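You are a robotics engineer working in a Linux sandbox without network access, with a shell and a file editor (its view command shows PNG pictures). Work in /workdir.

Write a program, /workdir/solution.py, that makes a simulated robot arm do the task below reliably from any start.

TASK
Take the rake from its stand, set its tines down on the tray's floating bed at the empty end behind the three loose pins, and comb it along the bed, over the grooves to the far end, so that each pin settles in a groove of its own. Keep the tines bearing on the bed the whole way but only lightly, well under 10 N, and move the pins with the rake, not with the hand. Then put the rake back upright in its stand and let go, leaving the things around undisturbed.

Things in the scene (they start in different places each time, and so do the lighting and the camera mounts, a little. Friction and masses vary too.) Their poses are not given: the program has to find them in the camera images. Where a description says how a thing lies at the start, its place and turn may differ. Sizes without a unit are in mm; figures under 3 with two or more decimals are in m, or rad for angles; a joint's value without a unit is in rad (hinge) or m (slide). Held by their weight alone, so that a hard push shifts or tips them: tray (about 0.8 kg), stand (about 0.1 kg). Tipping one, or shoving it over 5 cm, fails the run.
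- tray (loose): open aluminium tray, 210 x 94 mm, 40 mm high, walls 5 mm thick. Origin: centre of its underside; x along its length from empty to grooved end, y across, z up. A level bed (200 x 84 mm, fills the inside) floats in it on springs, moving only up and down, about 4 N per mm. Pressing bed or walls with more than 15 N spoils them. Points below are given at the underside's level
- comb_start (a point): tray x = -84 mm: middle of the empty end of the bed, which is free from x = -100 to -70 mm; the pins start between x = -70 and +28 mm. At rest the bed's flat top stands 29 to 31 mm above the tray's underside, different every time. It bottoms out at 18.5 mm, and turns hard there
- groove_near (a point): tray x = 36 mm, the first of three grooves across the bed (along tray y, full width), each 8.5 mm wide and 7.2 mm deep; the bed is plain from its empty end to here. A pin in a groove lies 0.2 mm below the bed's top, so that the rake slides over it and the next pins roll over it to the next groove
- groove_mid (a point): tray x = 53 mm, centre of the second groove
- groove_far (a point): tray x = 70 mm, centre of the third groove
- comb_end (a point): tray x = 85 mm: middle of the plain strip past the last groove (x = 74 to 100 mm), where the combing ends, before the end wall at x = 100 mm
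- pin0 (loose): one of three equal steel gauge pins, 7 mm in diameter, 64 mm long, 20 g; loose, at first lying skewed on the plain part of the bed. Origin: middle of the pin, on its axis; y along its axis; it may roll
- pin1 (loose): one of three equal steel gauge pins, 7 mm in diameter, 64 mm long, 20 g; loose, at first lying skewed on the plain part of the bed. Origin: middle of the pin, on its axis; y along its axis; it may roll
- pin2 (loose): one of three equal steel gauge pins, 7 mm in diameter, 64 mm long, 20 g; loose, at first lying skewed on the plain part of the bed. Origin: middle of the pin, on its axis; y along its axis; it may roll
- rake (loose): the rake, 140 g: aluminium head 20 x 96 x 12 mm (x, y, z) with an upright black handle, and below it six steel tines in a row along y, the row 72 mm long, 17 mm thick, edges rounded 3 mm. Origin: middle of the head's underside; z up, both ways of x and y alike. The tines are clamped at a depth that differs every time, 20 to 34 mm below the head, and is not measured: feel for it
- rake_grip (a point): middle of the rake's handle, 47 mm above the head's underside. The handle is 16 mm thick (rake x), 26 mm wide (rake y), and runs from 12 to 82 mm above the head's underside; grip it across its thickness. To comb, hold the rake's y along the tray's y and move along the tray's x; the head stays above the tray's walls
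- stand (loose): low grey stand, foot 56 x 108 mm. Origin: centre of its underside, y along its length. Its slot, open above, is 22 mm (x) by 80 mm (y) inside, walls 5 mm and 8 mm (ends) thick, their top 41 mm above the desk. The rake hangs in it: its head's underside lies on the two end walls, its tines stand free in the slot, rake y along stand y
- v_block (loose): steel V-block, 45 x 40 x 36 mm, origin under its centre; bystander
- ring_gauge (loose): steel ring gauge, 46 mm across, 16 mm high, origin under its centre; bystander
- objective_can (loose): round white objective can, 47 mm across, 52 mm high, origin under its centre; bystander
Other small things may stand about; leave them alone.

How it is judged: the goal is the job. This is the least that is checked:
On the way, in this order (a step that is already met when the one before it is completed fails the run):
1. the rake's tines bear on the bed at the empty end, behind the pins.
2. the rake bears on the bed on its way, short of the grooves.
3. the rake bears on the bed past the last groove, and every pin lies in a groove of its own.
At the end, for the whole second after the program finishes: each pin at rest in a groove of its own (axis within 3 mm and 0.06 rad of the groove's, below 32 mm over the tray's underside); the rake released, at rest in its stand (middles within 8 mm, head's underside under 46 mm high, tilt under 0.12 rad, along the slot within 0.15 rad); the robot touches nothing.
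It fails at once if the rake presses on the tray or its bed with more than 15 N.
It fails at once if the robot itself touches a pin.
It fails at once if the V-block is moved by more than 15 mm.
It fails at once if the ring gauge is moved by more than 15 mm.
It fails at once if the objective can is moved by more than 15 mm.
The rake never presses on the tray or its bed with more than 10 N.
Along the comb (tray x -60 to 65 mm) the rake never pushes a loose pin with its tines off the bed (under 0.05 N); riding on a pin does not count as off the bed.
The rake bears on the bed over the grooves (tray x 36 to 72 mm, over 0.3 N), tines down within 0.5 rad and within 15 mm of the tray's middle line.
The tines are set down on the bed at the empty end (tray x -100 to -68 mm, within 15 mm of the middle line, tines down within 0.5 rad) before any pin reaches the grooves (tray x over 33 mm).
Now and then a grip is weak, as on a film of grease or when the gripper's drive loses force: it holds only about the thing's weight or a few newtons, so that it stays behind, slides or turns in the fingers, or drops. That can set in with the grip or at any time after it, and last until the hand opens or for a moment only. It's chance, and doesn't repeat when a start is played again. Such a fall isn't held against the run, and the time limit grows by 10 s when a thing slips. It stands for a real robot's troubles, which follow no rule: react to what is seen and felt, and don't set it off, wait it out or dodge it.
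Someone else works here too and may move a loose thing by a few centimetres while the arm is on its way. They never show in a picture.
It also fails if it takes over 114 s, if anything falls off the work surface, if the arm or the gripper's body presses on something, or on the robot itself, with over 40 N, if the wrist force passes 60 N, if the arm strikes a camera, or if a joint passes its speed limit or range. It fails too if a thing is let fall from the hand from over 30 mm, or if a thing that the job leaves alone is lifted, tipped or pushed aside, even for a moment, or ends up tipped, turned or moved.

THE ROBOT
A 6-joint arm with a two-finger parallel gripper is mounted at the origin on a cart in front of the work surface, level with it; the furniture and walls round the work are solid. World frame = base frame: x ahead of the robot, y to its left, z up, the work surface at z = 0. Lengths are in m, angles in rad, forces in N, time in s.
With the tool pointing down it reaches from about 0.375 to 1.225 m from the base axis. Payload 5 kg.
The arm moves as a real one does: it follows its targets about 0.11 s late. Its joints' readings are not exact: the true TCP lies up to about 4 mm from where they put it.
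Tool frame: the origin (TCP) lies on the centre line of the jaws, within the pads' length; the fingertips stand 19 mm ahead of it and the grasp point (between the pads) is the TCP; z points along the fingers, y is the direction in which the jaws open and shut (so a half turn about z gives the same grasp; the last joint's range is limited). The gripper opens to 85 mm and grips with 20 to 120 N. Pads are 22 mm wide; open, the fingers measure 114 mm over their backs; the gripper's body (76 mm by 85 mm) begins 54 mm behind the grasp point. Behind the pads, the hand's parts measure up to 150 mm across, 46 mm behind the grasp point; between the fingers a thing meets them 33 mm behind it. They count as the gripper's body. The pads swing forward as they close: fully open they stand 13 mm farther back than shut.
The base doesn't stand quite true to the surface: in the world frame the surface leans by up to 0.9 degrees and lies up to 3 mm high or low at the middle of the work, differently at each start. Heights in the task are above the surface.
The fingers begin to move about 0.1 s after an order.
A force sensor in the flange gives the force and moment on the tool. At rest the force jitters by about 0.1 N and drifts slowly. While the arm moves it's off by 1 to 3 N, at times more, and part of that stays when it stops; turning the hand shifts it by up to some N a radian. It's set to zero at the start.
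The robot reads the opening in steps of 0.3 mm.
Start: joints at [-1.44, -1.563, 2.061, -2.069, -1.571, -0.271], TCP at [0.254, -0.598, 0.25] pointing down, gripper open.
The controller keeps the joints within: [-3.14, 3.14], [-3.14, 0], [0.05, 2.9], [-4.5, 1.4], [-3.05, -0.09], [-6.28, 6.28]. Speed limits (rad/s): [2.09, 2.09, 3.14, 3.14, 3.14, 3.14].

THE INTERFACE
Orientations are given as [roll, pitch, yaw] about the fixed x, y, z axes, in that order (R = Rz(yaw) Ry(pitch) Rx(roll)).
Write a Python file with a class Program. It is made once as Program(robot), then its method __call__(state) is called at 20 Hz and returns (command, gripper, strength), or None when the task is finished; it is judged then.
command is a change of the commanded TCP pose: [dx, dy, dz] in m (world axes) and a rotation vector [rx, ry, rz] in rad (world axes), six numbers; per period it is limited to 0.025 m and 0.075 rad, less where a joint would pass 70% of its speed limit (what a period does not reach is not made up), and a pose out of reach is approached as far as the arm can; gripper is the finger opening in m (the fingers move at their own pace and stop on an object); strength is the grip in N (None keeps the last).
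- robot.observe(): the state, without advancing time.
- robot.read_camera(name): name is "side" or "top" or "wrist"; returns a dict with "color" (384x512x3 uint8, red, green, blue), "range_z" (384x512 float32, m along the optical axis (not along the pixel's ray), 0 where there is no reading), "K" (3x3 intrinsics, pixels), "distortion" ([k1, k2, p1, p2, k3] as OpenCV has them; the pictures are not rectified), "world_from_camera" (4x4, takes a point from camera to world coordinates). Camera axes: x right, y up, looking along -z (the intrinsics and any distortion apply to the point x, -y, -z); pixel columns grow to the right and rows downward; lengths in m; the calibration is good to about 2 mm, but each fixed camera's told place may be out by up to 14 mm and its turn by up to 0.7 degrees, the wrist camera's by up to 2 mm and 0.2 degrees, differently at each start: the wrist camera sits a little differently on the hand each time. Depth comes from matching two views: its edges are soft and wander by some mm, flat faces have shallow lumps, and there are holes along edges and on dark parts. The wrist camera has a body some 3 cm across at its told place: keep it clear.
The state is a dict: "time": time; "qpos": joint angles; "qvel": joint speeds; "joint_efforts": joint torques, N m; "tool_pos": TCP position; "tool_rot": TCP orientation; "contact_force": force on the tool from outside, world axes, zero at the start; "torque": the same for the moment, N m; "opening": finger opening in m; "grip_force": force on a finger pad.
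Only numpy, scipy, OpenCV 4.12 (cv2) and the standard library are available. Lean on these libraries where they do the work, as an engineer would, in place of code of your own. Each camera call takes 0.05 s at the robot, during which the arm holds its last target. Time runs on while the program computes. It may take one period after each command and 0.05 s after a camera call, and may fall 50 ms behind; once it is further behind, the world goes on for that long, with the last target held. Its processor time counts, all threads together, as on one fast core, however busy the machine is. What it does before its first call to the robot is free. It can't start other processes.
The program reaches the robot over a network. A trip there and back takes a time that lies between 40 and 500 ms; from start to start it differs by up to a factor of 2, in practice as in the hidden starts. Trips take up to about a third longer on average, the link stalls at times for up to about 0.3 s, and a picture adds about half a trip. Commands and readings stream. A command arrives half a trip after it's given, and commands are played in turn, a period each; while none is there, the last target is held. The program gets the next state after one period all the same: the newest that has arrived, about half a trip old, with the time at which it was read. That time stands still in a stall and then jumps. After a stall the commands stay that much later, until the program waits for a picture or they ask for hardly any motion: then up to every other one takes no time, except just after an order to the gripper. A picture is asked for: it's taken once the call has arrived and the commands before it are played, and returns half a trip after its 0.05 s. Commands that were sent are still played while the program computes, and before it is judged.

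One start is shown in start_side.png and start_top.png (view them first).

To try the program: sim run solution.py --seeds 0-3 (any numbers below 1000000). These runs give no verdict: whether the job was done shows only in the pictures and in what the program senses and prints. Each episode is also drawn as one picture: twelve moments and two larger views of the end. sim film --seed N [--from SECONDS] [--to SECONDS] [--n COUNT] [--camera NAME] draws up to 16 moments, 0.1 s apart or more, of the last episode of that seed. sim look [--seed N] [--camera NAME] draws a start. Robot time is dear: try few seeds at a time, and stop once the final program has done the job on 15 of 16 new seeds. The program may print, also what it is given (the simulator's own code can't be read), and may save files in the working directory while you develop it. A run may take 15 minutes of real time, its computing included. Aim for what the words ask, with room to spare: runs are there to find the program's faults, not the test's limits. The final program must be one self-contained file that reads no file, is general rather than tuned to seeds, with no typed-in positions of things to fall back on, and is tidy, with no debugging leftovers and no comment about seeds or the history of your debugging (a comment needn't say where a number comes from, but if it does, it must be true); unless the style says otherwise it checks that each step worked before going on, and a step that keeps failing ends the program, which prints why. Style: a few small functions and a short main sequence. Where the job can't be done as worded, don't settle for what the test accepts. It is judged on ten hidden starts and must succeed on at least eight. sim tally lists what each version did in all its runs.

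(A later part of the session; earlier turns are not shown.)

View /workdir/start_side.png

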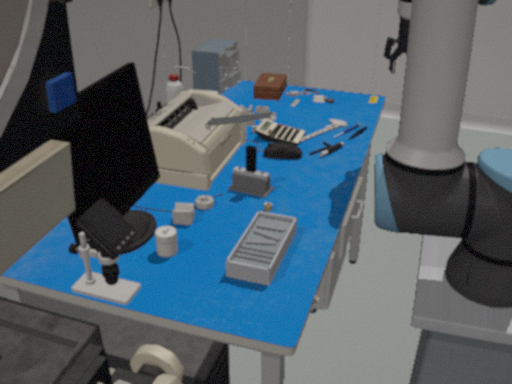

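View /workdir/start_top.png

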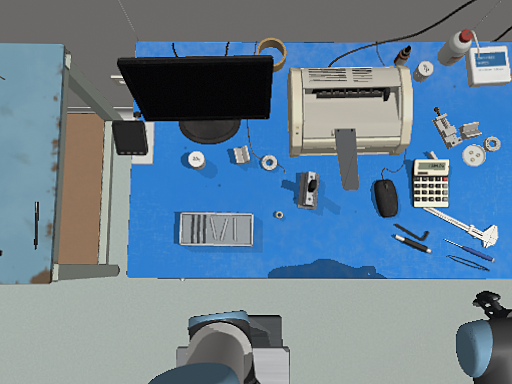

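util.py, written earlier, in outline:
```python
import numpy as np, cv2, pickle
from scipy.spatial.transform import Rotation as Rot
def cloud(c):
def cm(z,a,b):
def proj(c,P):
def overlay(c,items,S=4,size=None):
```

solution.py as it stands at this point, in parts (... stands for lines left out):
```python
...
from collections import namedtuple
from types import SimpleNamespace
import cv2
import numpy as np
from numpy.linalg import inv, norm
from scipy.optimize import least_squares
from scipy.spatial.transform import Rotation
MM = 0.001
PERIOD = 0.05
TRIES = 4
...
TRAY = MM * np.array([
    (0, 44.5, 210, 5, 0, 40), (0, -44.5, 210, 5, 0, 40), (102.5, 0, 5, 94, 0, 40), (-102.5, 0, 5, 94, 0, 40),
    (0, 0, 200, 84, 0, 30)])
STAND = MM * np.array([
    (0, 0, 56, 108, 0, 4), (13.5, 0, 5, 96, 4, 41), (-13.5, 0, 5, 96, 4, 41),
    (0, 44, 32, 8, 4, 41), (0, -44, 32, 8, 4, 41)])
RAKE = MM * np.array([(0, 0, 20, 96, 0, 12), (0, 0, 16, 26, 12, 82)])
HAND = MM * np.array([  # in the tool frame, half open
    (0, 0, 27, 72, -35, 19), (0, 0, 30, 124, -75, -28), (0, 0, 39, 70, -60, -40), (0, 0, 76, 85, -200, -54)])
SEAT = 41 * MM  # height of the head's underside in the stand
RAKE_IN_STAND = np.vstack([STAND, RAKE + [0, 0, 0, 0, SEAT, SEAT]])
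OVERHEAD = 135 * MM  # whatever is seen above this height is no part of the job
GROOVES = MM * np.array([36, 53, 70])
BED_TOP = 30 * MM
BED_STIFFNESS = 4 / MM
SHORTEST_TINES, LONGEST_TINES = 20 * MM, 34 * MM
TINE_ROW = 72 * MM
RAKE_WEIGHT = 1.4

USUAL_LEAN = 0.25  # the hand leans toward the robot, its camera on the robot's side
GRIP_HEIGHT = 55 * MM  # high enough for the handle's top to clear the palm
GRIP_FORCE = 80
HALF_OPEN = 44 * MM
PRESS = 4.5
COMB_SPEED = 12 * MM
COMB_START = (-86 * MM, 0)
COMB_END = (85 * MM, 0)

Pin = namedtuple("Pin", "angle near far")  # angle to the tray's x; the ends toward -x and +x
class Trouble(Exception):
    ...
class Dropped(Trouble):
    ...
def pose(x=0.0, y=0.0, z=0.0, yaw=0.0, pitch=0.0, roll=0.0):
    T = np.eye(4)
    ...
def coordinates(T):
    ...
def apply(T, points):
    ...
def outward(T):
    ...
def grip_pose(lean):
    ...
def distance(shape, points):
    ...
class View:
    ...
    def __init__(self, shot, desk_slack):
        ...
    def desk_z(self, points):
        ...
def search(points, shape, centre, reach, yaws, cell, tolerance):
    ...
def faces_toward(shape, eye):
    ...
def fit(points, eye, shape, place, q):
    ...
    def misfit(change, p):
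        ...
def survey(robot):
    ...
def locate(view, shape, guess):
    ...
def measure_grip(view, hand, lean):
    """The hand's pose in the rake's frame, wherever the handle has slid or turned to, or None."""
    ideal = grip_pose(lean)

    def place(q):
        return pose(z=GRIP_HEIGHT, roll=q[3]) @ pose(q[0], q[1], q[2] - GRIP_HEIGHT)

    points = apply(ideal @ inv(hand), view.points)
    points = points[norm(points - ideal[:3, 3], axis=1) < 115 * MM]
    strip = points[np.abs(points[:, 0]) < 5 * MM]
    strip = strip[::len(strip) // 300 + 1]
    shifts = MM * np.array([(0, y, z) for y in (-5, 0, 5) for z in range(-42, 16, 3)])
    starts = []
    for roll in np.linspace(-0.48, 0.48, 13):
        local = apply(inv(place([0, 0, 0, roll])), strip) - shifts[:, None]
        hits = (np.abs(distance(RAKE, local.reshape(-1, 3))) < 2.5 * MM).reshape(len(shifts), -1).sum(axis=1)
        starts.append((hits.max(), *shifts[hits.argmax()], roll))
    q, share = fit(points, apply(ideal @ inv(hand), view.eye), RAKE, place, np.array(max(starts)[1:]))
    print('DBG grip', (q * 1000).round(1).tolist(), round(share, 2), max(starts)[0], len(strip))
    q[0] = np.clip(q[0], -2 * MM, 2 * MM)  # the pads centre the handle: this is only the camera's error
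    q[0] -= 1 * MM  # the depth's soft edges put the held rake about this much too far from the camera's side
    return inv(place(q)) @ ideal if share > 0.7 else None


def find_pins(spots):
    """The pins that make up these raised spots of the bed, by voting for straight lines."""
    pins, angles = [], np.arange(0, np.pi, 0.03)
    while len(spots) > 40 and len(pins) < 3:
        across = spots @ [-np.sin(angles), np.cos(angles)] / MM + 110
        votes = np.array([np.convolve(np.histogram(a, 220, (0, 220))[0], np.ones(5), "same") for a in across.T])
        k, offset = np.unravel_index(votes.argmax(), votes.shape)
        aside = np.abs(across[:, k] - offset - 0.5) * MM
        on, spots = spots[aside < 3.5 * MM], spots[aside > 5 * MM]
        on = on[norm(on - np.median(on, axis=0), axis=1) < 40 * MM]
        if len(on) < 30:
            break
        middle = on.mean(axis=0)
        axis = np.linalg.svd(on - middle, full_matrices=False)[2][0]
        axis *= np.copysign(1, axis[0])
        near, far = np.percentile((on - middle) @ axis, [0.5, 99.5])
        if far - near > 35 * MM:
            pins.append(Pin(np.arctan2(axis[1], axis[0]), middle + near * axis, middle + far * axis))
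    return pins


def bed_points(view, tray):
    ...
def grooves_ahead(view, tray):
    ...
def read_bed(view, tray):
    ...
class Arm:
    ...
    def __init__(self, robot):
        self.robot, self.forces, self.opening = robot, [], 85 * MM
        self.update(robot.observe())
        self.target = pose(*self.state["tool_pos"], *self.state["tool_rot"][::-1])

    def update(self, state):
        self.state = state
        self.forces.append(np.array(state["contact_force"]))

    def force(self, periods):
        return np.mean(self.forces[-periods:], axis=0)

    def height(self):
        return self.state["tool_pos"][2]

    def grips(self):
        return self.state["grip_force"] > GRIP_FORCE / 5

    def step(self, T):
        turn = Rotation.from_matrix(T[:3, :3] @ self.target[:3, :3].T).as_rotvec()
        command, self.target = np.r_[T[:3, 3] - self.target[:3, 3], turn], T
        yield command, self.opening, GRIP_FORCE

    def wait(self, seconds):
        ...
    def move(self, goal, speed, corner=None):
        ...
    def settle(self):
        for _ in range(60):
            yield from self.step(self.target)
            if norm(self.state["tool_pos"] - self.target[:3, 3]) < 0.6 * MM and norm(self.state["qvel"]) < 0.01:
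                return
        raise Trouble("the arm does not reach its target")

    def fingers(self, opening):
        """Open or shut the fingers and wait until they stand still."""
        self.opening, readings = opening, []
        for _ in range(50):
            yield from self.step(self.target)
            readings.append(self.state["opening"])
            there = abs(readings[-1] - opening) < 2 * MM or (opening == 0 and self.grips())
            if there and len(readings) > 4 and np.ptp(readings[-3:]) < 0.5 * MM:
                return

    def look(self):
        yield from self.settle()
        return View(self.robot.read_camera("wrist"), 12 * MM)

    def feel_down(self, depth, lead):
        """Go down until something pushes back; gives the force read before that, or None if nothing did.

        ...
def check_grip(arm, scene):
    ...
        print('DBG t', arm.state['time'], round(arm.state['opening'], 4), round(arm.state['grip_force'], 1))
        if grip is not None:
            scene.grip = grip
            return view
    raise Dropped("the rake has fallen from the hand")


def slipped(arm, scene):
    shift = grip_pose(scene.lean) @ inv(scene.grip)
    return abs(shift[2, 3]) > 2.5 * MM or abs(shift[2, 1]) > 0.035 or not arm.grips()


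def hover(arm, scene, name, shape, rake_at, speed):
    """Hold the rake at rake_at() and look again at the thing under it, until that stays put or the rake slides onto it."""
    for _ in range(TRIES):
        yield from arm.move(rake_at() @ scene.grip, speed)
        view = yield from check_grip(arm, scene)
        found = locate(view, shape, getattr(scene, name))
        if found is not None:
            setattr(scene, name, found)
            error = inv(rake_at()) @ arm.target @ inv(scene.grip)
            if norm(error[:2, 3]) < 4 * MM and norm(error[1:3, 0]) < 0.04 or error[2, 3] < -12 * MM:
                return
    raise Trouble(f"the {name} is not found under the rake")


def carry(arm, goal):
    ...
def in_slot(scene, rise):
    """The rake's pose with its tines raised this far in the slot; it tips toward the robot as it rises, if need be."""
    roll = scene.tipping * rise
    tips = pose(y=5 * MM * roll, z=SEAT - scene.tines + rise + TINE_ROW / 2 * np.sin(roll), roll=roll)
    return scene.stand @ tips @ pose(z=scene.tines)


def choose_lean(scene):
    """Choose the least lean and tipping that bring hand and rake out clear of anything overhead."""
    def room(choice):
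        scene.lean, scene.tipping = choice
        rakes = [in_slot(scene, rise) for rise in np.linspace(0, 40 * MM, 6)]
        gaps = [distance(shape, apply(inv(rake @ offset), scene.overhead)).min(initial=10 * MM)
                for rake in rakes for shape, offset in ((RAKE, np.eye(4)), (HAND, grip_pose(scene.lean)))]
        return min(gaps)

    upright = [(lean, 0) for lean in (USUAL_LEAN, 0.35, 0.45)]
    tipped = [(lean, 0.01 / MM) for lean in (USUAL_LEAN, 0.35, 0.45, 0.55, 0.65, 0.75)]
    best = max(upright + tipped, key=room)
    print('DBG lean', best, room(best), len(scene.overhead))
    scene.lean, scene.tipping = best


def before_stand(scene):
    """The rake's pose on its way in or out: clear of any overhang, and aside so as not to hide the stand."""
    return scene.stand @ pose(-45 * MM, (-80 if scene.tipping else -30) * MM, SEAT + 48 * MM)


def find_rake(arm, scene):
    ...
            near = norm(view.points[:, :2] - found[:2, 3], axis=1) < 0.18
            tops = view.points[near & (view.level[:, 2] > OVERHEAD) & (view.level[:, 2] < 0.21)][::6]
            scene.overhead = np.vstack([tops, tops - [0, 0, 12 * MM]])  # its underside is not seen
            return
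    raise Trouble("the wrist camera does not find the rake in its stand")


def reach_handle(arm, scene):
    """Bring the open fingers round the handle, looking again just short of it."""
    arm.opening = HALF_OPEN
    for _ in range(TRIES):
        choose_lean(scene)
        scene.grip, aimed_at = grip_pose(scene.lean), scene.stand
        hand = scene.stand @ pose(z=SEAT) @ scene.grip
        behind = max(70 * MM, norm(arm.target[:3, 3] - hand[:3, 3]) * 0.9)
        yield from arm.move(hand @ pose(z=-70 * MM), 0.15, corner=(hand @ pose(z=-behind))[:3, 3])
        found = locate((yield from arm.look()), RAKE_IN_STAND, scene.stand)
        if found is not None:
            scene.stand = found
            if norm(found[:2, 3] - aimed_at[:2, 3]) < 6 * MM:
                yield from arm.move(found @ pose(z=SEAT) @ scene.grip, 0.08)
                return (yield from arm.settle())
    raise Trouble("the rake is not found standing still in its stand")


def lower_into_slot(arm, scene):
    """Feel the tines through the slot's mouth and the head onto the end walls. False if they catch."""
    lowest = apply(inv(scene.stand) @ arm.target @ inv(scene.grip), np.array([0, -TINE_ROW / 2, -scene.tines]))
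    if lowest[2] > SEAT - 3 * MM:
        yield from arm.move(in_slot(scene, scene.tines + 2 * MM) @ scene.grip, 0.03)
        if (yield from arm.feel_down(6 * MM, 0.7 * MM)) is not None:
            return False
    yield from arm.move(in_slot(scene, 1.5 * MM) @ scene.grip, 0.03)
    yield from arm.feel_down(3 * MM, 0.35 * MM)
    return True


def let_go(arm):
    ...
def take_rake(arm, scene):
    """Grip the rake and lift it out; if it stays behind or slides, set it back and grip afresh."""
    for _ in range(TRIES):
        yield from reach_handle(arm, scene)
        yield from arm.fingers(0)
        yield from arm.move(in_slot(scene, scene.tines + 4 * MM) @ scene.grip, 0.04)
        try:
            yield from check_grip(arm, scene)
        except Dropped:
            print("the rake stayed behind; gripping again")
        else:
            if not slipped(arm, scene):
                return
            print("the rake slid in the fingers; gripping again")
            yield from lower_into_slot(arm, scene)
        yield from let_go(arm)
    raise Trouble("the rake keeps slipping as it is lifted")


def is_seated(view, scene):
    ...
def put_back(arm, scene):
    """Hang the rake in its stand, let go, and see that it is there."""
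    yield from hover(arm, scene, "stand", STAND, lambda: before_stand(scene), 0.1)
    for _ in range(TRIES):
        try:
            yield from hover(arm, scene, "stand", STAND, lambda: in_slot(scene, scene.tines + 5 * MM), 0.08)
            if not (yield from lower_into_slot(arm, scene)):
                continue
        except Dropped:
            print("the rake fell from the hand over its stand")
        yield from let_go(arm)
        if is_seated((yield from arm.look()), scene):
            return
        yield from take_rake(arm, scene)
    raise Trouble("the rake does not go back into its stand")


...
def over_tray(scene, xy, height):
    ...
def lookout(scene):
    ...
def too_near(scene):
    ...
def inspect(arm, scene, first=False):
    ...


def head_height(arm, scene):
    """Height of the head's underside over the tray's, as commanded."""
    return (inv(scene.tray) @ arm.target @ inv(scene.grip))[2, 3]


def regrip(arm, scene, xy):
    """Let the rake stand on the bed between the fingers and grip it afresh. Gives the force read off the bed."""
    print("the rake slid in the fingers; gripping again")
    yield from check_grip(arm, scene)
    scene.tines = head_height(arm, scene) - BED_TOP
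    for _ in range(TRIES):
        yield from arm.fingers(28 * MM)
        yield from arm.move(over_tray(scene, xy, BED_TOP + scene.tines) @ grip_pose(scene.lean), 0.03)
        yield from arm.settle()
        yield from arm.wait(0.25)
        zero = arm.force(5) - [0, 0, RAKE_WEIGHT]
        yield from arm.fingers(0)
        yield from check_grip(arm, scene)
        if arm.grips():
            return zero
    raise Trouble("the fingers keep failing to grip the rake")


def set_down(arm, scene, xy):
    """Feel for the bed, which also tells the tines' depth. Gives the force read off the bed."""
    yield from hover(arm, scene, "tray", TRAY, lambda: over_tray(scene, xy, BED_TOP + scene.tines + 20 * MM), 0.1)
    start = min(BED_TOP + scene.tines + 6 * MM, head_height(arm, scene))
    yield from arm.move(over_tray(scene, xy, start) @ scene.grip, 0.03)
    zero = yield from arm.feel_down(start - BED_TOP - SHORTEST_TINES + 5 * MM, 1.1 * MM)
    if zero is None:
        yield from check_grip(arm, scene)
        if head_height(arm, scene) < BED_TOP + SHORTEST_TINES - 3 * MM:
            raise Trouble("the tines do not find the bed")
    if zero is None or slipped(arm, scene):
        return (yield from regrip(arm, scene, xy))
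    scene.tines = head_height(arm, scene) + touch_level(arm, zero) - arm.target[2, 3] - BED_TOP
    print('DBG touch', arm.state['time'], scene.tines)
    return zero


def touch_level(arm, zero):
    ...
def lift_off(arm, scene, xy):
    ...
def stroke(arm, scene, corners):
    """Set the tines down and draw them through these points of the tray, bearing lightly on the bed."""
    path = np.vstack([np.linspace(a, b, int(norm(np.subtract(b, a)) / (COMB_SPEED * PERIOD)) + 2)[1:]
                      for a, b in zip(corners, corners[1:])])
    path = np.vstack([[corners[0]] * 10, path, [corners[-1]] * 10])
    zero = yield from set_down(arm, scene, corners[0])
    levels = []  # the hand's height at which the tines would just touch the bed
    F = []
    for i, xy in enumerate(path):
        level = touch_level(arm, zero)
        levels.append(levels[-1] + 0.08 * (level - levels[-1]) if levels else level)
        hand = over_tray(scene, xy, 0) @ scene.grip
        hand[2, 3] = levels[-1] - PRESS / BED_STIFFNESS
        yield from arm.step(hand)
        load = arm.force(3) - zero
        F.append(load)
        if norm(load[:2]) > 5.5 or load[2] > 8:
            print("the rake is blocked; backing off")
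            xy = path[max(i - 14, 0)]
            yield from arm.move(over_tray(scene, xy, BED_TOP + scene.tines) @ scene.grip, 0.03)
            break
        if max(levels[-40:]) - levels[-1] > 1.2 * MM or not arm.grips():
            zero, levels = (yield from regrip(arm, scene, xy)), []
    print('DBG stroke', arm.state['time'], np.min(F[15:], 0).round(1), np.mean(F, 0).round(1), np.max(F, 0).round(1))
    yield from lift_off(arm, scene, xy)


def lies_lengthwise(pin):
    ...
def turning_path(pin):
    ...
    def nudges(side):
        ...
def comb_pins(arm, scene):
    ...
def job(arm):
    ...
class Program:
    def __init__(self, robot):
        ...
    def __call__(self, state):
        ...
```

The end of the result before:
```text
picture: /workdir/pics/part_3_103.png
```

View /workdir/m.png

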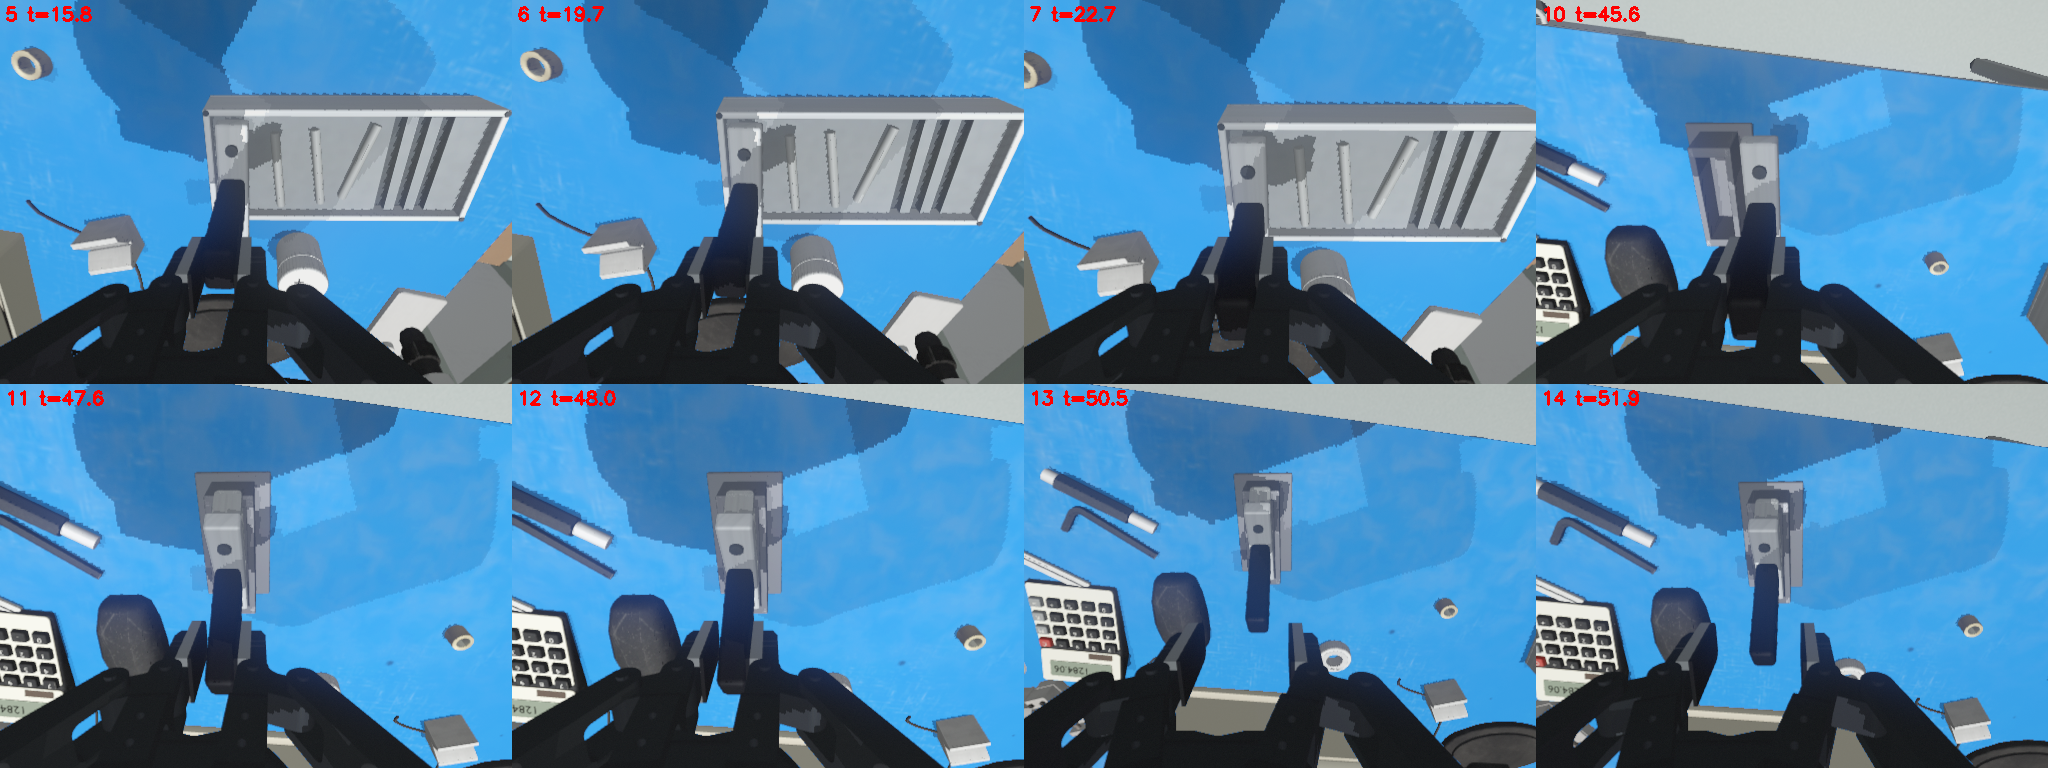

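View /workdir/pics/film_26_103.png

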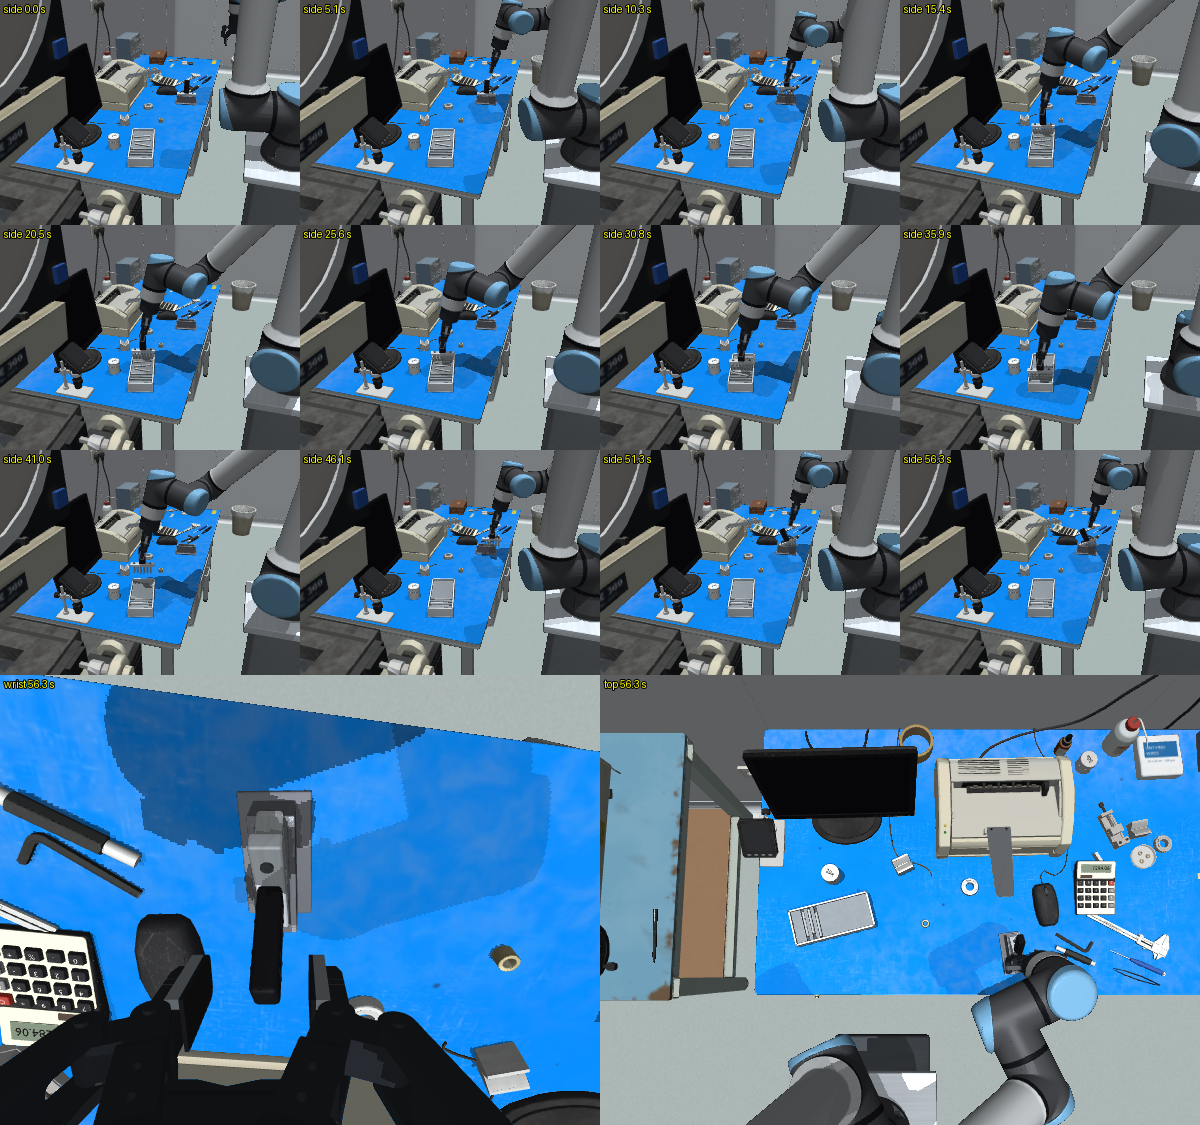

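```bash
cd /workdir; python3 - <<'E'
s=open('solution.py').read()
def rep(a,b):
    global s
    assert a in s,a
    s=s.replace(a,b)
a=s.index("    q[0] = np.clip");b=s.index("def find_pins")
s=s[:a]+'''    # The pads centre the handle, so x only tells the camera's error, and only in the usual view.
    # There the depth's soft edges add about 1 mm to it.
    q[0] = q[0] - 1 * MM if abs(q[2]) < 8 * MM and abs(q[3]) < 0.1 else 0
    return inv(place(q)) @ ideal if share > 0.45 else None


'''+s[b:]
rep('''def slipped(arm, scene):''','''def held_rake(arm, scene):
    return arm.target @ inv(scene.grip)


def slipped(arm, scene):''')
rep("inv(rake_at()) @ arm.target @ inv(scene.grip)","inv(rake_at()) @ held_rake(arm, scene)")
rep('''            if norm(error[:2, 3]) < 4 * MM and norm(error[1:3, 0]) < 0.04 or error[2, 3] < -12 * MM:
''','''            in_line = norm(error[:2, 3]) < 4 * MM and abs(error[1, 0]) < 0.04
            if in_line or error[2, 3] < -4 * MM:
''')
rep('''    """Hold the rake at rake_at() and look again at the thing under it, until that stays put or the rake slides onto it."""''',
'''    """Hold the rake at rake_at(), looking again at the named thing until in line with it or the rake has slid down."""''')
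a=s.index('def regrip');b=s.index('def set_down')
s=s[:a]+'''def regrip_on_bed(arm, scene):
    zero = yield from regrip(arm, scene)
    scene.tines = head_height(arm, scene) - BED_TOP
    return zero


'''+s[b:]
s=s.replace("regrip(arm, scene, xy)","regrip_on_bed(arm, scene)")
rep('''def hover(''','''def regrip(arm, scene):
    """Grip the rake afresh where it rests between the fingers. Gives the force to be read with it hanging free."""
    print("the rake slid in the fingers; gripping again")
    yield from check_grip(arm, scene)
    for _ in range(TRIES):
        hand = held_rake(arm, scene) @ grip_pose(scene.lean)
        yield from arm.fingers(28 * MM)
        yield from arm.move(hand, 0.04)
        yield from arm.settle()
        yield from arm.wait(0.25)
        zero = arm.force(5) - [0, 0, RAKE_WEIGHT]
        yield from arm.fingers(0)
        yield from check_grip(arm, scene)
        if arm.grips():
            return zero
    raise Trouble("the fingers keep failing to grip the rake")


def hover(''')
rep("(inv(scene.tray) @ arm.target @ inv(scene.grip))[2, 3]","(inv(scene.tray) @ held_rake(arm, scene))[2, 3]")
rep('''def lower_into_slot(''','''def over_rim(arm, scene):
    """How far the lowest tine is above the stand's walls."""
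    tips = np.array([(0, y, -scene.tines) for y in (-TINE_ROW / 2, TINE_ROW / 2)])
    return apply(inv(scene.stand) @ held_rake(arm, scene), tips)[:, 2].min() - SEAT


def lower_into_slot(''')
rep('''    lowest = apply(inv(scene.stand) @ arm.target @ inv(scene.grip), np.array([0, -TINE_ROW / 2, -scene.tines]))
    if lowest[2] > SEAT - 3 * MM:''','''    if over_rim(arm, scene) > -3 * MM:''')
rep('''            if not (yield from lower_into_slot(arm, scene)):
                continue
''','''            if over_rim(arm, scene) < 1.5 * MM and slipped(arm, scene):
                yield from regrip(arm, scene)
                continue
            if not (yield from lower_into_slot(arm, scene)):
                continue
''')
open('solution.py','w').write(s)
E
(cat solution.py; echo "HOOKS=[('set_down',1,0.9),('hover',3,0.9)]"; cat slip.txt wrap.txt) | sed 's/\.0166,20/.0172,20/' > dev.py; sim run dev.py --seeds 103 | grep -v "DBG t "
```

```text
seed 103: ran (69.13 s, 4.08 s of it while the program computed)
  peaks (forces smoothed over 0.04 s; joint_speed as a share of its limit): {'wrist_N': 9.49, 'joint_speed': 0.41}
  printed:
    DBG survey [0.541 0.135 1.8   0.548] [ 0.456 -0.34   1.65   0.418]
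    DBG locate 7 0.5 [454.9, -353.8, -0.2, -1459.6] 0.9
    DBG lean (0.25, 0) 0.01 290
    DBG locate 7 0.55 [454.8, -355.3, -0.1, -1447.4] 0.95
    DBG grip [-0.7, -0.6, -0.2, 9.8] 0.87 219 288
    DBG grip [-0.3, -0.7, -0.4, 7.4] 0.87 231 285
    DBG locate 5 0.52 [536.6, 114.7, 0.7, -4462.8] 0.9
    DBG bed [(75, [0.0, -27.0], [17.0, 34.0]), (-80, [-26.0, 32.0], [-15.0, -32.0]), (-84, [-55.0, 29.0], [-48.0, -35.0])] [-6.8, -6.5, -6.5]
    LOOSE 14.8417
    DBG grip [-2.7, 0.8, -26.1, 7.6] 0.88 210 299
    DBG locate 5 0.52 [536.6, 114.3, 0.3, -4462.8] 0.93
    DBG grip [-1.7, 2.5, -13.0, 8.5] 0.87 189 298
    the rake slid in the fingers; gripping again
    DBG grip [-1.8, 2.4, -13.1, 9.5] 0.85 180 293
    DBG grip [-0.6, 0.1, 0.8, 0.1] 0.86 210 290
    DBG stroke 40.825 [ 0.1 -1.7  2.8] [ 0.8 -1.1  3.5] [1.4 1.  4.3]
    DBG grip [-0.4, 0.0, 0.9, 4.1] 0.86 215 293
    DBG grip [-0.5, -0.1, 0.9, 6.6] 0.85 230 285
    DBG locate 5 0.58 [536.7, 114.5, 0.6, -4462.6] 0.93
    DBG bed [] [-0.6, -0.7, -0.7]
    DBG grip [-0.6, 0.1, 0.9, 3.2] 0.87 225 294
    DBG locate 5 0.34 [454.7, -354.4, -0.2, -1450.6] 0.99
    LOOSE 49.0833
    DBG grip [-2.8, 2.3, -32.7, 5.8] 0.86 186 290
    DBG locate 5 0.45 [455.1, -356.2, 0.2, -1460.5] 0.93
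    the rake slid in the fingers; gripping again
    DBG grip [-2.9, 2.3, -32.8, 6.8] 0.85 184 296
    DBG grip [-2.2, -0.1, -0.0, 2.2] 0.82 211 296
    DBG grip [-0.7, -0.3, -0.1, 6.7] 0.85 225 293
    DBG locate 5 0.43 [455.0, -355.1, -0.2, -1447.0] 0.97
    DBG grip [-3.8, -2.6, -34.0, 14.6] 0.84 189 289
    DBG locate 5 0.43 [455.0, -356.5, 0.1, -1451.9] 0.94
    the rake slid in the fingers; gripping again
    DBG grip [-3.6, -2.6, -34.0, 13.4] 0.84 186 283
    DBG grip [-1.8, -0.2, 0.0, 4.7] 0.81 209 291
    DBG grip [-3.0, -2.9, -34.0, 12.9] 0.87 188 287
    DBG locate 5 0.4 [455.0, -357.0, 0.1, -1455.7] 0.93
    the rake slid in the fingers; gripping again
    DBG grip [-3.5, -2.8, -34.0, 11.0] 0.85 189 298
    DBG grip [-1.3, -0.2, -0.0, 3.8] 0.83 192 287
    stopped: the rake does not go back into its stand
    d/r_44429.pkl
seed 103 drawn, picture: /workdir/pics/film_27_103.png
1 run
```

```bash
cd /workdir; python3 -c "
from util import *
log,pics=pickle.load(open('d/r_44429.pkl','rb'))
for s in log[::4]:
  if 50<s['time']<68: print(round(s['time'],2),(s['tool_pos']*1000).round(1),s['contact_force'].round(1),round(s['opening'],4),round(s['grip_force'],1))
print([round(s['time'],1) for p,s in pics])
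"
```

```text
50.62 [ 454.8 -356.   125.3] [-5.  -1.9 -0.6] 0.0171 0.0
51.23 [ 454.8 -356.   125.3] [-4.9 -2.1 -0.3] 0.0171 0.0
51.42 [ 454.8 -355.9  125.3] [-5.  -2.  -0.7] 0.028 0.0
51.63 [ 454.8 -356.   125.3] [-5.3 -1.4 -0.6] 0.028 0.0
51.83 [ 454.8 -356.   125.1] [-5.2 -1.5 -0.6] 0.028 0.0
52.02 [ 455.1 -356.   121.9] [-4.8 -1.4 -0.2] 0.028 0.0
52.23 [ 455.7 -355.9  113.8] [-5.2 -3.2 -0.4] 0.028 0.0
52.42 [ 456.3 -355.8  104.7] [-4.7 -2.4  0.2] 0.028 0.0
52.62 [ 456.9 -355.7   96.9] [-4.8 -1.8 -0.8] 0.028 0.0
52.83 [ 457.2 -355.6   92.8] [-4.6 -2.4 -0.7] 0.028 0.0
53.03 [ 457.2 -355.7   92.5] [-4.5 -2.1 -0.1] 0.028 0.0
53.23 [ 457.2 -355.7   92.5] [-4.5 -2.4 -0.8] 0.028 0.0
53.42 [ 457.2 -355.7   92.5] [-4.4 -2.3 -0.7] 0.028 0.0
53.63 [ 457.3 -355.8   92.7] [-4.4 -2.5  1.4] 0.0152 78.0
54.29 [ 457.3 -355.8   92.7] [-4.2 -2.1  1.6] 0.0152 78.0
54.49 [ 457.1 -355.7   93.2] [-4.7 -2.  -2.3] 0.0152 77.8
54.68 [ 456.6 -356.5  101.6] [-5.1 -2.9 -2.7] 0.0152 77.8
54.88 [ 456.  -358.3  117. ] [-3.6 -2.8 -2.7] 0.0152 77.8
55.08 [ 455.6 -359.3  126. ] [-5.9 -2.  -2.5] 0.0152 77.8
55.83 [ 455.5 -359.3  126.8] [-5.  -2.1 -3.2] 0.0152 77.8
56.02 [ 455.5 -359.1  126.6] [-4.6 -2.5 -2.8] 0.0152 77.8
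56.23 [ 455.4 -357.5  124.5] [-4.4 -2.5 -2.3] 0.0152 77.8
56.42 [ 455.4 -356.7  123.5] [-4.4 -2.3 -1.8] 0.0152 77.8
56.62 [ 455.4 -356.7  123.5] [-4.4 -2.2 -2.2] 0.0152 77.8
56.82 [ 455.4 -356.7  123.5] [-4.3 -2.4 -1.9] 0.0152 77.8
57.0 [ 455.4 -356.7  123.3] [-4.3 -2.1 -1.7] 0.0152 78.1
57.23 [ 455.4 -356.7  122.7] [-4.7 -2.3 -1.5] 0.0158 10.1
57.43 [ 455.4 -356.8  122.4] [-4.6 -1.5  0.4] 0.0158 12.1
57.63 [ 455.4 -356.7  122.2] [-4.4 -1.9 -2.5] 0.0158 12.2
57.83 [ 455.4 -356.7  125.4] [-4.5 -2.1 -2.5] 0.0155 12.2
58.61 [ 455.4 -356.7  126.5] [-4.4 -1.8 -2.4] 0.0155 12.2
59.26 [ 455.4 -356.7  126.5] [-4.5 -2.2 -2. ] 0.0155 12.2
59.45 [ 455.4 -356.8  126.6] [-4.5 -2.1 -1.4] 0.0277 0.0
59.67 [ 455.4 -356.8  126.6] [-4.7 -1.8 -1.1] 0.028 0.0
59.85 [ 455.4 -356.8  126.5] [-4.7 -2.1 -0.9] 0.028 0.0
60.07 [ 455.2 -356.9  123.4] [-5.  -2.8 -0.4] 0.028 0.0
60.19 [ 454.9 -356.9  119.2] [-5.  -2.4 -0.9] 0.028 0.0
60.45 [ 454.1 -356.9  107.9] [-4.4 -2.4 -0.6] 0.028 0.0
60.67 [ 453.5 -357.    99.1] [-5.1 -2.3 -1. ] 0.028 0.0
60.87 [ 453.2 -357.    93.7] [-4.2 -2.6 -0.6] 0.028 0.0
61.07 [ 453.1 -357.1   92.6] [-4.6 -2.1 -0.3] 0.028 0.0
61.27 [ 453.1 -357.1   92.6] [-4.5 -2.3 -0.4] 0.028 0.0
61.47 [ 453.1 -357.1   92.6] [-4.5 -2.3 -0.6] 0.028 0.0
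61.65 [ 453.2 -357.2   92.7] [-4.3 -1.5  2.1] 0.0152 77.8
62.28 [ 453.1 -357.1   92.6] [-4.4 -2.  -0.5] 0.0158 10.3
62.49 [ 453.1 -357.    92.7] [-4.5 -1.9 -1.6] 0.0158 10.2
62.68 [ 453.4 -357.3   98.5] [-5.  -2.1 -3.3] 0.0158 10.3
62.88 [ 454.5 -358.4  113.2] [-5.9 -1.2 -2.6] 0.0158 6.8
63.08 [ 455.4 -359.2  124.6] [-4.8 -1.8 -1.5] 0.0158 10.1
63.88 [ 455.5 -359.3  126.6] [-4.8 -2.  -1.7] 0.0158 10.1
64.51 [ 455.5 -359.3  126.6] [-4.7 -2.2 -2.1] 0.0158 10.1
64.7 [ 455.5 -359.3  126.6] [-4.7 -2.  -1.3] 0.0171 0.0
64.9 [ 455.5 -359.3  126.7] [-4.4 -2.  -1.1] 0.028 0.0
65.11 [ 455.5 -359.3  126.7] [-4.8 -2.5 -1.3] 0.028 0.0
65.31 [ 455.5 -359.4  126.5] [-4.6 -2.3 -0.9] 0.028 0.0
65.49 [ 455.3 -359.4  123.7] [-5.5 -1.5 -0.7] 0.028 0.0
65.69 [ 454.8 -359.5  116.5] [-4.  -1.4  0.6] 0.028 0.0
65.9 [ 454.  -359.5  106.7] [-4.7 -2.2 -1. ] 0.028 0.0
66.1 [ 453.3 -359.6   98.2] [-3.7 -1.5 -0.4] 0.028 0.0
66.31 [ 452.9 -359.6   93.3] [-4.4 -2.8 -0.2] 0.028 0.0
66.5 [ 452.9 -359.6   92.7] [-4.6 -2.3 -0. ] 0.028 0.0
66.71 [ 452.9 -359.6   92.6] [-4.5 -2.6  0. ] 0.028 0.0
66.89 [ 452.9 -359.6   92.6] [-4.3 -2.5 -0.3] 0.028 0.0
67.11 [ 453.  -359.8   92.8] [-4.9 -2.   1.8] 0.0152 77.8
[0.2, 3.9, 5.9, 10.1, 14.3, 15.9, 22.3, 22.8, 25.4, 42.2, 44.5, 48.5, 50.3, 50.9, 54.1, 55.5, 58.3, 58.9, 62.1, 63.5, 64.2, 67.6]
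```

```bash
cd /workdir; python3 -c "
from util import *
import glob
for f in sorted(glob.glob('d/r_*.pkl')):
  log,pics=pickle.load(open(f,'rb'));ev=[];last=None
  for s in log:
    if s['opening']<.0175:
      g=s['grip_force']
      if last is None or abs(g-last)>8: ev.append((round(s['time'],1),round(g)));last=g
    else: last=None
  print(f,ev)
"; sim tally
```

```text
d/r_18401.pkl [(8.1, 78)]
d/r_23104.pkl [(9.2, 78)]
d/r_30606.pkl [(8.4, 0), (20.3, 10), (20.4, 78), (38.7, 34), (38.7, 0), (54.9, 79), (55.6, 41), (64.7, 0)]
d/r_35481.pkl [(8.9, 78)]
d/r_44429.pkl [(8.1, 11), (8.2, 78), (15.2, 0), (24.9, 80), (49.4, 0), (53.6, 78), (57.1, 15), (57.3, 6), (61.6, 78), (62.3, 10), (64.7, 0), (67.0, 78)]
d/r_44670.pkl [(7.2, 0), (7.3, 78)]
d/r_63231.pkl [(8.0, 0), (8.0, 78)]
d/r_66773.pkl [(8.3, 78)]
d/r_68147.pkl [(8.0, 76)]
d/r_75833.pkl [(8.3, 80), (84.6, 0)]
d/r_8519.pkl [(7.3, 0), (7.4, 78), (51.0, 0)]
d/r_86568.pkl [(8.0, 76), (8.3, 60), (8.4, 46), (84.3, 6)]
d/r_98161.pkl [(8.0, 78), (79.1, 0)]
version 1, grab.py: 6 runs, on seeds 0-5; peak wrist force 0 N, highest fall 0 mm, largest shift of a thing to be left alone 0 mm
version 2, probe.py: 1 runs, on seeds 5; peak wrist force 2 N, highest fall 0 mm, largest shift of a thing to be left alone 0 mm
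version 3, probe2.py: 1 runs, on seeds 5; peak wrist force 53 N, highest fall 0 mm, largest shift of a thing to be left alone 0 mm
version 4, dev.py: 2 runs, on seeds 0-1; peak wrist force 4 N, highest fall 1 mm, largest shift of a thing to be left alone 0 mm
version 5, dev.py: 1 runs, on seeds 2; peak wrist force 3 N, highest fall 0 mm, largest shift of a thing to be left alone 0 mm
version 6, dev.py: 2 runs, on seeds 3,5; peak wrist force 42 N, highest fall 1 mm, largest shift of a thing to be left alone 0 mm
version 7, dev.py: 4 runs, on seeds 5,12,14,16; peak wrist force 4 N, highest fall 3 mm, largest shift of a thing to be left alone 0 mm
version 8, dev.py: 1 runs, on seeds 5; peak wrist force 4 N, highest fall 3 mm, largest shift of a thing to be left alone 0 mm
version 9, dev.py: 6 runs, on seeds 100-105; peak wrist force 5 N, highest fall 3 mm, largest shift of a thing to be left alone 0 mm
version 10, dev.py: 1 runs, on seeds 101; peak wrist force 3 N, highest fall 25 mm, largest shift of a thing to be left alone 0 mm
version 11, dev.py: 1 runs, on seeds 103; peak wrist force 8 N, highest fall 25 mm, largest shift of a thing to be left alone 0 mm
version 12, dev.py: 1 runs, on seeds 103; peak wrist force 10 N, highest fall 24 mm, largest shift of a thing to be left alone 0 mm
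The program as it stands hasn't run.
```

```bash
cd /workdir; python3 -c "
from util import *
for f in ('23104','66773','8519','44670','68147','98161','35481','86568'):
  log,pics=pickle.load(open(f'd/r_{f}.pkl','rb'))
  k=max(i for i,s in enumerate(log) if s['opening']<.017)
  print(f,' '.join('%.1f/%.1f'%(s['tool_pos'][2]*1000,s['contact_force'][2]) for s in log[k-66:k+12:4]))
  g=min(i for i,s in enumerate(log) if s['opening']<.017);print('   grasp z',log[g]['tool_pos'][2]*1000)
"
```

```text
23104 114.3/-0.8 112.3/-1.2 107.6/-0.4 101.8/-0.9 96.4/-0.2 92.2/-0.8 90.3/-0.9 90.1/-0.3 90.0/-0.8 90.0/-0.5 90.0/-0.4 89.6/-0.5 89.5/-0.3 89.2/-0.6 89.0/-0.2 88.8/2.6 88.8/3.3 88.6/0.8 88.6/0.9 88.6/1.3
   grasp z 87.9546762238622
66773 135.9/-4.1 135.7/-4.1 134.4/-4.1 130.2/-3.7 125.1/-2.8 118.6/-3.2 112.7/-3.0 107.3/-3.7 103.8/-3.9 102.5/-3.3 102.3/-3.5 102.3/-3.3 102.3/-3.3 102.1/-3.5 101.8/-3.4 101.6/-0.5 101.5/1.2 101.4/-2.4 101.3/-2.1 101.3/-1.9
   grasp z 101.09246853462453
8519 122.9/-1.5 122.4/-1.7 122.1/-1.6 121.0/-1.2 116.5/-1.0 110.3/-1.1 102.5/-1.4 97.9/-1.9 96.5/-0.9 96.4/-0.8 96.4/-1.1 96.2/-1.2 95.9/-1.1 95.6/-0.9 95.4/-1.4 95.1/0.6 95.0/3.5 94.8/0.7 94.8/0.5 94.8/0.4
   grasp z 94.72104294268497
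44670 125.6/0.2 125.1/0.4 124.7/-0.1 124.4/0.3 121.2/0.4 115.3/-0.3 108.1/-0.2 103.3/0.1 101.6/-0.5 101.5/-0.3 101.5/-0.2 101.3/-0.1 101.0/-0.5 100.7/-0.1 100.5/-0.0 100.2/1.1 100.0/4.8 99.9/1.0 99.8/1.4 99.8/1.2
   grasp z 100.0115119306217
68147 108.5/-0.8 108.5/-0.7 106.3/-0.5 100.3/-0.7 94.7/-1.0 92.0/-1.1 91.9/-1.0 91.9/-0.8 91.9/-1.1 91.5/-0.9 91.4/-0.7 91.1/-0.9 91.0/-0.9 90.7/-1.1 90.6/0.1 90.5/2.2 90.4/3.2 90.2/0.6 90.2/0.3 90.2/0.4
   grasp z 90.23950217483609
98161 119.9/-1.5 119.4/-1.2 119.1/-1.9 118.7/-1.0 115.1/-1.0 108.5/-1.9 106.7/-1.7 99.4/-2.0 97.5/-2.1 97.1/-2.4 97.1/-1.9 97.1/-2.1 96.7/-2.4 96.6/-2.1 96.2/-1.7 96.1/1.3 96.0/3.5 95.8/-0.8 95.8/-0.7 95.8/-0.9
   grasp z 95.79342425620676
35481 128.8/-0.8 128.5/-0.8 128.2/-0.9 128.0/-1.0 124.4/-0.9 118.0/-0.9 111.1/-0.4 104.2/-1.2 100.5/-0.9 99.9/-0.4 99.9/-0.8 99.9/-0.5 99.8/-0.7 99.5/-0.4 99.4/0.3 99.3/3.1 99.3/3.2 99.1/0.8 99.0/0.5 99.0/0.5
   grasp z 98.64938572411677
86568 116.2/-1.3 115.7/-1.4 115.5/-1.1 114.9/-1.1 110.0/-1.2 104.5/-1.2 99.8/-1.5 98.6/-1.4 98.6/-1.8 98.6/-0.9 98.3/-1.0 98.1/-1.3 97.8/-1.3 97.6/-1.3 97.3/0.2 97.2/1.5 97.1/4.4 96.9/0.3 96.9/0.3 96.9/-0.2
   grasp z 97.73596555014181
```

```bash
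cd /workdir; python3 - <<'E'
s=open('solution.py').read()
def rep(a,b):
    global s
    assert a in s,a
    s=s.replace(a,b)
rep("GRIP_FORCE = 80\n","GRIP_FORCE, FULL_FORCE = 70, 120\n")
rep('''        self.robot, self.forces, self.opening = robot, [], 85 * MM
''','''        self.robot, self.forces, self.opening = robot, [], 85 * MM
        self.weak = False  # the pads' force has sagged since the fingers were shut
''')
rep('''        self.forces.append(np.array(state["contact_force"]))
''','''        self.forces.append(np.array(state["contact_force"]))
''')
rep('''    def grips(self):
        return self.state["grip_force"] > GRIP_FORCE / 5

''','''    def pads_firm(self):
        return self.state["grip_force"] > 0.8 * GRIP_FORCE

''')
rep('''        self.weak = False  # the pads' force has sagged since the fingers were shut
''','''        self.holding = self.weak = False  # weak: the pads' force has sagged since the fingers shut
''')
rep('''        self.forces.append(np.array(state["contact_force"]))
''','''        self.forces.append(np.array(state["contact_force"]))
        self.weak = self.holding and (self.weak or not self.pads_firm())
''')
rep("yield command, self.opening, GRIP_FORCE","yield command, self.opening, FULL_FORCE if self.weak else GRIP_FORCE")
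a=s.index("    def fingers(");b=s.index("    def look(")
s=s[:a]+'''    def fingers(self, opening):
        """Open the fingers, or shut them with opening 0, and wait until they stand still."""
        self.opening, self.holding, self.weak, readings = opening, False, False, []
        for _ in range(30):
            yield from self.step(self.target)
            readings.append(self.state["opening"])
            there = abs(readings[-1] - opening) < 2 * MM or (opening == 0 and self.pads_firm())
            if there and len(readings) > 4 and np.ptp(readings[-3:]) < 0.5 * MM:
                break
        self.holding = opening == 0

'''+s[b:]
s=s.replace("not arm.grips()","arm.weak").replace("arm.grips()","not arm.weak")
rep('''            if over_rim(arm, scene) < 1.5 * MM and slipped(arm, scene):
''','''            if slipped(arm, scene) and caught_on_rim(arm, scene):
''')
rep('''def lower_into_slot(''','''def caught_on_rim(arm, scene):
    """Whether the rake rests on the stand other than upright in its slot."""
    upright = abs((inv(scene.stand) @ held_rake(arm, scene))[2, 1]) < 0.08
    return (-5 * MM if upright else -np.inf) < over_rim(arm, scene) < 1.5 * MM


def lower_into_slot(''')
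a=s.index("def choose_lean");b=s.index("def before_stand")
s=s[:a]+'''def plan_clearance(scene, leans):
    """Choose the least of these leans, and tipping if needed, that keeps hand and rake clear of anything overhead."""
    def room(choice):
        scene.lean, scene.tipping = choice
        rakes = [in_slot(scene, rise) for rise in np.linspace(0, 40 * MM, 6)]
        return min(distance(shape, apply(inv(rake @ offset), scene.overhead)).min(initial=10 * MM)
                   for rake in rakes for shape, offset in ((RAKE, np.eye(4)), (HAND, grip_pose(scene.lean))))

    choices = [(lean, 0) for lean in leans if lean < 0.5] + [(lean, TIPPING) for lean in leans]
    scene.lean, scene.tipping = max(choices, key=room)
    print('DBG lean', scene.lean, scene.tipping)


'''+s[b:]
rep("choose_lean(scene)","plan_clearance(scene, LEANS)")
rep('''lambda: before_stand(scene), 0.1)
''','''lambda: before_stand(scene), 0.1)
    plan_clearance(scene, [scene.lean])
''')
rep('''USUAL_LEAN = 0.25  # the hand leans toward the robot, its camera on the robot's side
''','''LEANS = (0.25, 0.35, 0.45, 0.55, 0.65, 0.75)  # the hand leans toward the robot, its camera on the robot's side
USUAL_LEAN = LEANS[0]
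TIPPING = 0.01 / MM  # turn of the rake per height risen, as much as the slot's length allows
''')
rep("as much as the slot's length allows","within what the slot's length allows")
open('solution.py','w').write(s)
E
cat > t11.py <<'E'
exec(open('solution.py').read())
import pickle,glob
for f in sorted(glob.glob('d/r_*.pkl')):
    log,pics=pickle.load(open(f,'rb'));view=View(pics[0][0],.035)
    P=view.level[view.level[:,2]<OVERHEAD];m=np.median(P[np.abs(P[:,2])<.005,:2],axis=0);o=[]
    for sh in (TRAY,RAKE_IN_STAND):
        a=search(P,sh,m,.6,np.arange(0,np.pi,.15),.005,.022);Q=P.copy();Q[norm(Q[:,:2]-a[:2],axis=1)<(.12 if sh is TRAY else .07),2]=0
        o+=[a[3],*search(Q,sh,m,.6,np.arange(0,np.pi,.15),.005,.022)]
    print(m.round(2),np.round(o,2))
E
python3 t11.py
cat > shove.txt <<'E'

# development only: make the stored poses stale, as if someone had moved the things
def _stale(name,attr,T):
    f=globals()[name]
    def g(arm,scene,*a,**k):
        setattr(scene,attr,getattr(scene,attr)@T)
        return (yield from f(arm,scene,*a,**k))
    globals()[name]=g
_stale('reach_handle','stand',pose(.03,-.025,yaw=.2));_stale('set_down','tray',pose(.03,.025,yaw=.15));_stale('put_back','stand',pose(.035,-.02,yaw=-.2))
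E
cat solution.py shove.txt wrap.txt > dev.py; sim run dev.py --seeds 106 | grep -v "DBG grip"
```

```text
[ 0.59 -0.29] [ 0.55  0.6  -0.51  1.95  0.26  0.45  0.93 -0.74  0.    0.07]
[ 0.62 -0.29] [ 0.51  0.61 -0.52  2.1   0.27  0.28  0.96 -0.73  1.65  0.06]
[ 0.62 -0.28] [ 0.55  0.62 -0.53  1.95  0.29  0.5   0.97 -0.73  1.65  0.04]
[ 0.62 -0.25] [ 0.53  0.61 -0.52  1.95  0.3   0.55  0.93 -0.75  0.    0.07]
[ 0.62 -0.27] [ 0.55  0.62 -0.51  1.95  0.28  0.42  0.95 -0.73  0.15  0.07]
[ 0.63 -0.24] [ 0.5   0.63 -0.5   2.1   0.28  0.52  0.95 -0.73  0.    0.09]
[ 0.62 -0.29] [ 0.55  0.63 -0.52  1.95  0.28  0.49  0.95 -0.76  0.    0.08]
[ 0.61 -0.26] [ 0.54  0.6  -0.54  1.95  0.28  0.32  0.93 -0.76  0.    0.09]
[ 0.65 -0.24] [ 0.48  0.62 -0.52  1.95  0.31  0.44  0.95 -0.74  0.    0.09]
[ 0.62 -0.28] [ 0.52  0.61 -0.54  1.95  0.27  0.48  0.94 -0.76  0.    0.09]
[ 0.6  -0.23] [ 0.51  0.6  -0.52  1.95  0.27  0.58  0.55 -0.44  1.65  0.06]
[ 0.61 -0.25] [ 0.52  0.61 -0.51  2.1   0.3   0.29  0.94 -0.74  0.    0.06]
[ 0.6  -0.35] [ 0.55  0.61 -0.54  2.1   0.27  0.46  0.93 -0.77  0.    0.06]
seed 106: ran (64.24 s, 3.23 s of it while the program computed)
  peaks (forces smoothed over 0.04 s; joint_speed as a share of its limit): {'wrist_N': 4.74, 'joint_speed': 0.46}
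  printed:
    DBG survey [0.529 0.018 1.5   0.568] [ 0.544 -0.277  1.65   0.497]
    DBG locate 7 0.5 [546.4, -263.4, -0.2, -1430.5] 0.89
    DBG lean 0.25 0
    DBG locate 7 0.39 [546.9, -263.5, 0.0, -1429.3] 0.93
    DBG lean 0.45 10.0
    DBG locate 7 0.56 [546.5, -264.5, -0.1, -1422.9] 0.95
    DBG t 11.9 0.0152 68.1
    DBG t 14.9 0.0152 68.1
    DBG locate 5 0.59 [529.8, 28.1, -0.3, 1542.8] 0.92
    DBG bed [(72, [0.0, -33.0], [20.0, 28.0]), (73, [-31.0, -33.0], [-13.0, 27.0]), (77, [-59.0, -34.0], [-45.0, 29.0])] [-6.6, -6.1, -6.4]
    DBG t 16.85 0.0152 68.1
    DBG locate 5 0.52 [529.2, 27.8, -0.3, -4741.3] 0.94
    DBG t 18.4333 0.0152 68.1
    DBG locate 5 0.48 [529.6, 28.0, -0.3, 1542.9] 0.93
    DBG touch 26.15 0.022003925671581437
    DBG stroke 41.45 [-1.  -2.2  3.1] [-0.1 -1.3  3.7] [0.5 0.8 4.4]
    DBG t 42.45 0.0152 69.9
    DBG t 44.7833 0.0152 69.8
    DBG locate 5 0.58 [529.6, 28.3, -0.4, 1541.9] 0.95
    DBG bed [] [-0.6, -0.5, -0.7]
    DBG t 47.8917 0.0152 69.8
    DBG locate 5 0.16 [525.5, -266.8, -0.0, -1420.2] 0.97
    DBG t 49.4083 0.0152 69.8
    DBG locate 5 0.13 [546.7, -263.3, -0.3, -1421.6] 0.99
    DBG t 50.825 0.0152 69.8
    DBG locate 5 0.19 [546.6, -263.0, -0.3, -1418.5] 0.99
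    DBG lean 0.45 10.0
    DBG t 52.9417 0.0152 69.9
    DBG locate 5 0.42 [546.7, -263.0, -0.2, -1413.8] 0.99
    DBG locate 7 0.53 [546.5, -264.5, -0.0, -1417.2] 0.95
    DBG seated 210 -0.00016529146168959424
    done: three pins in their grooves, the rake back in its stand
    d/r_17384.pkl
seed 106 drawn, picture: /workdir/pics/film_28_106.png
1 run
```

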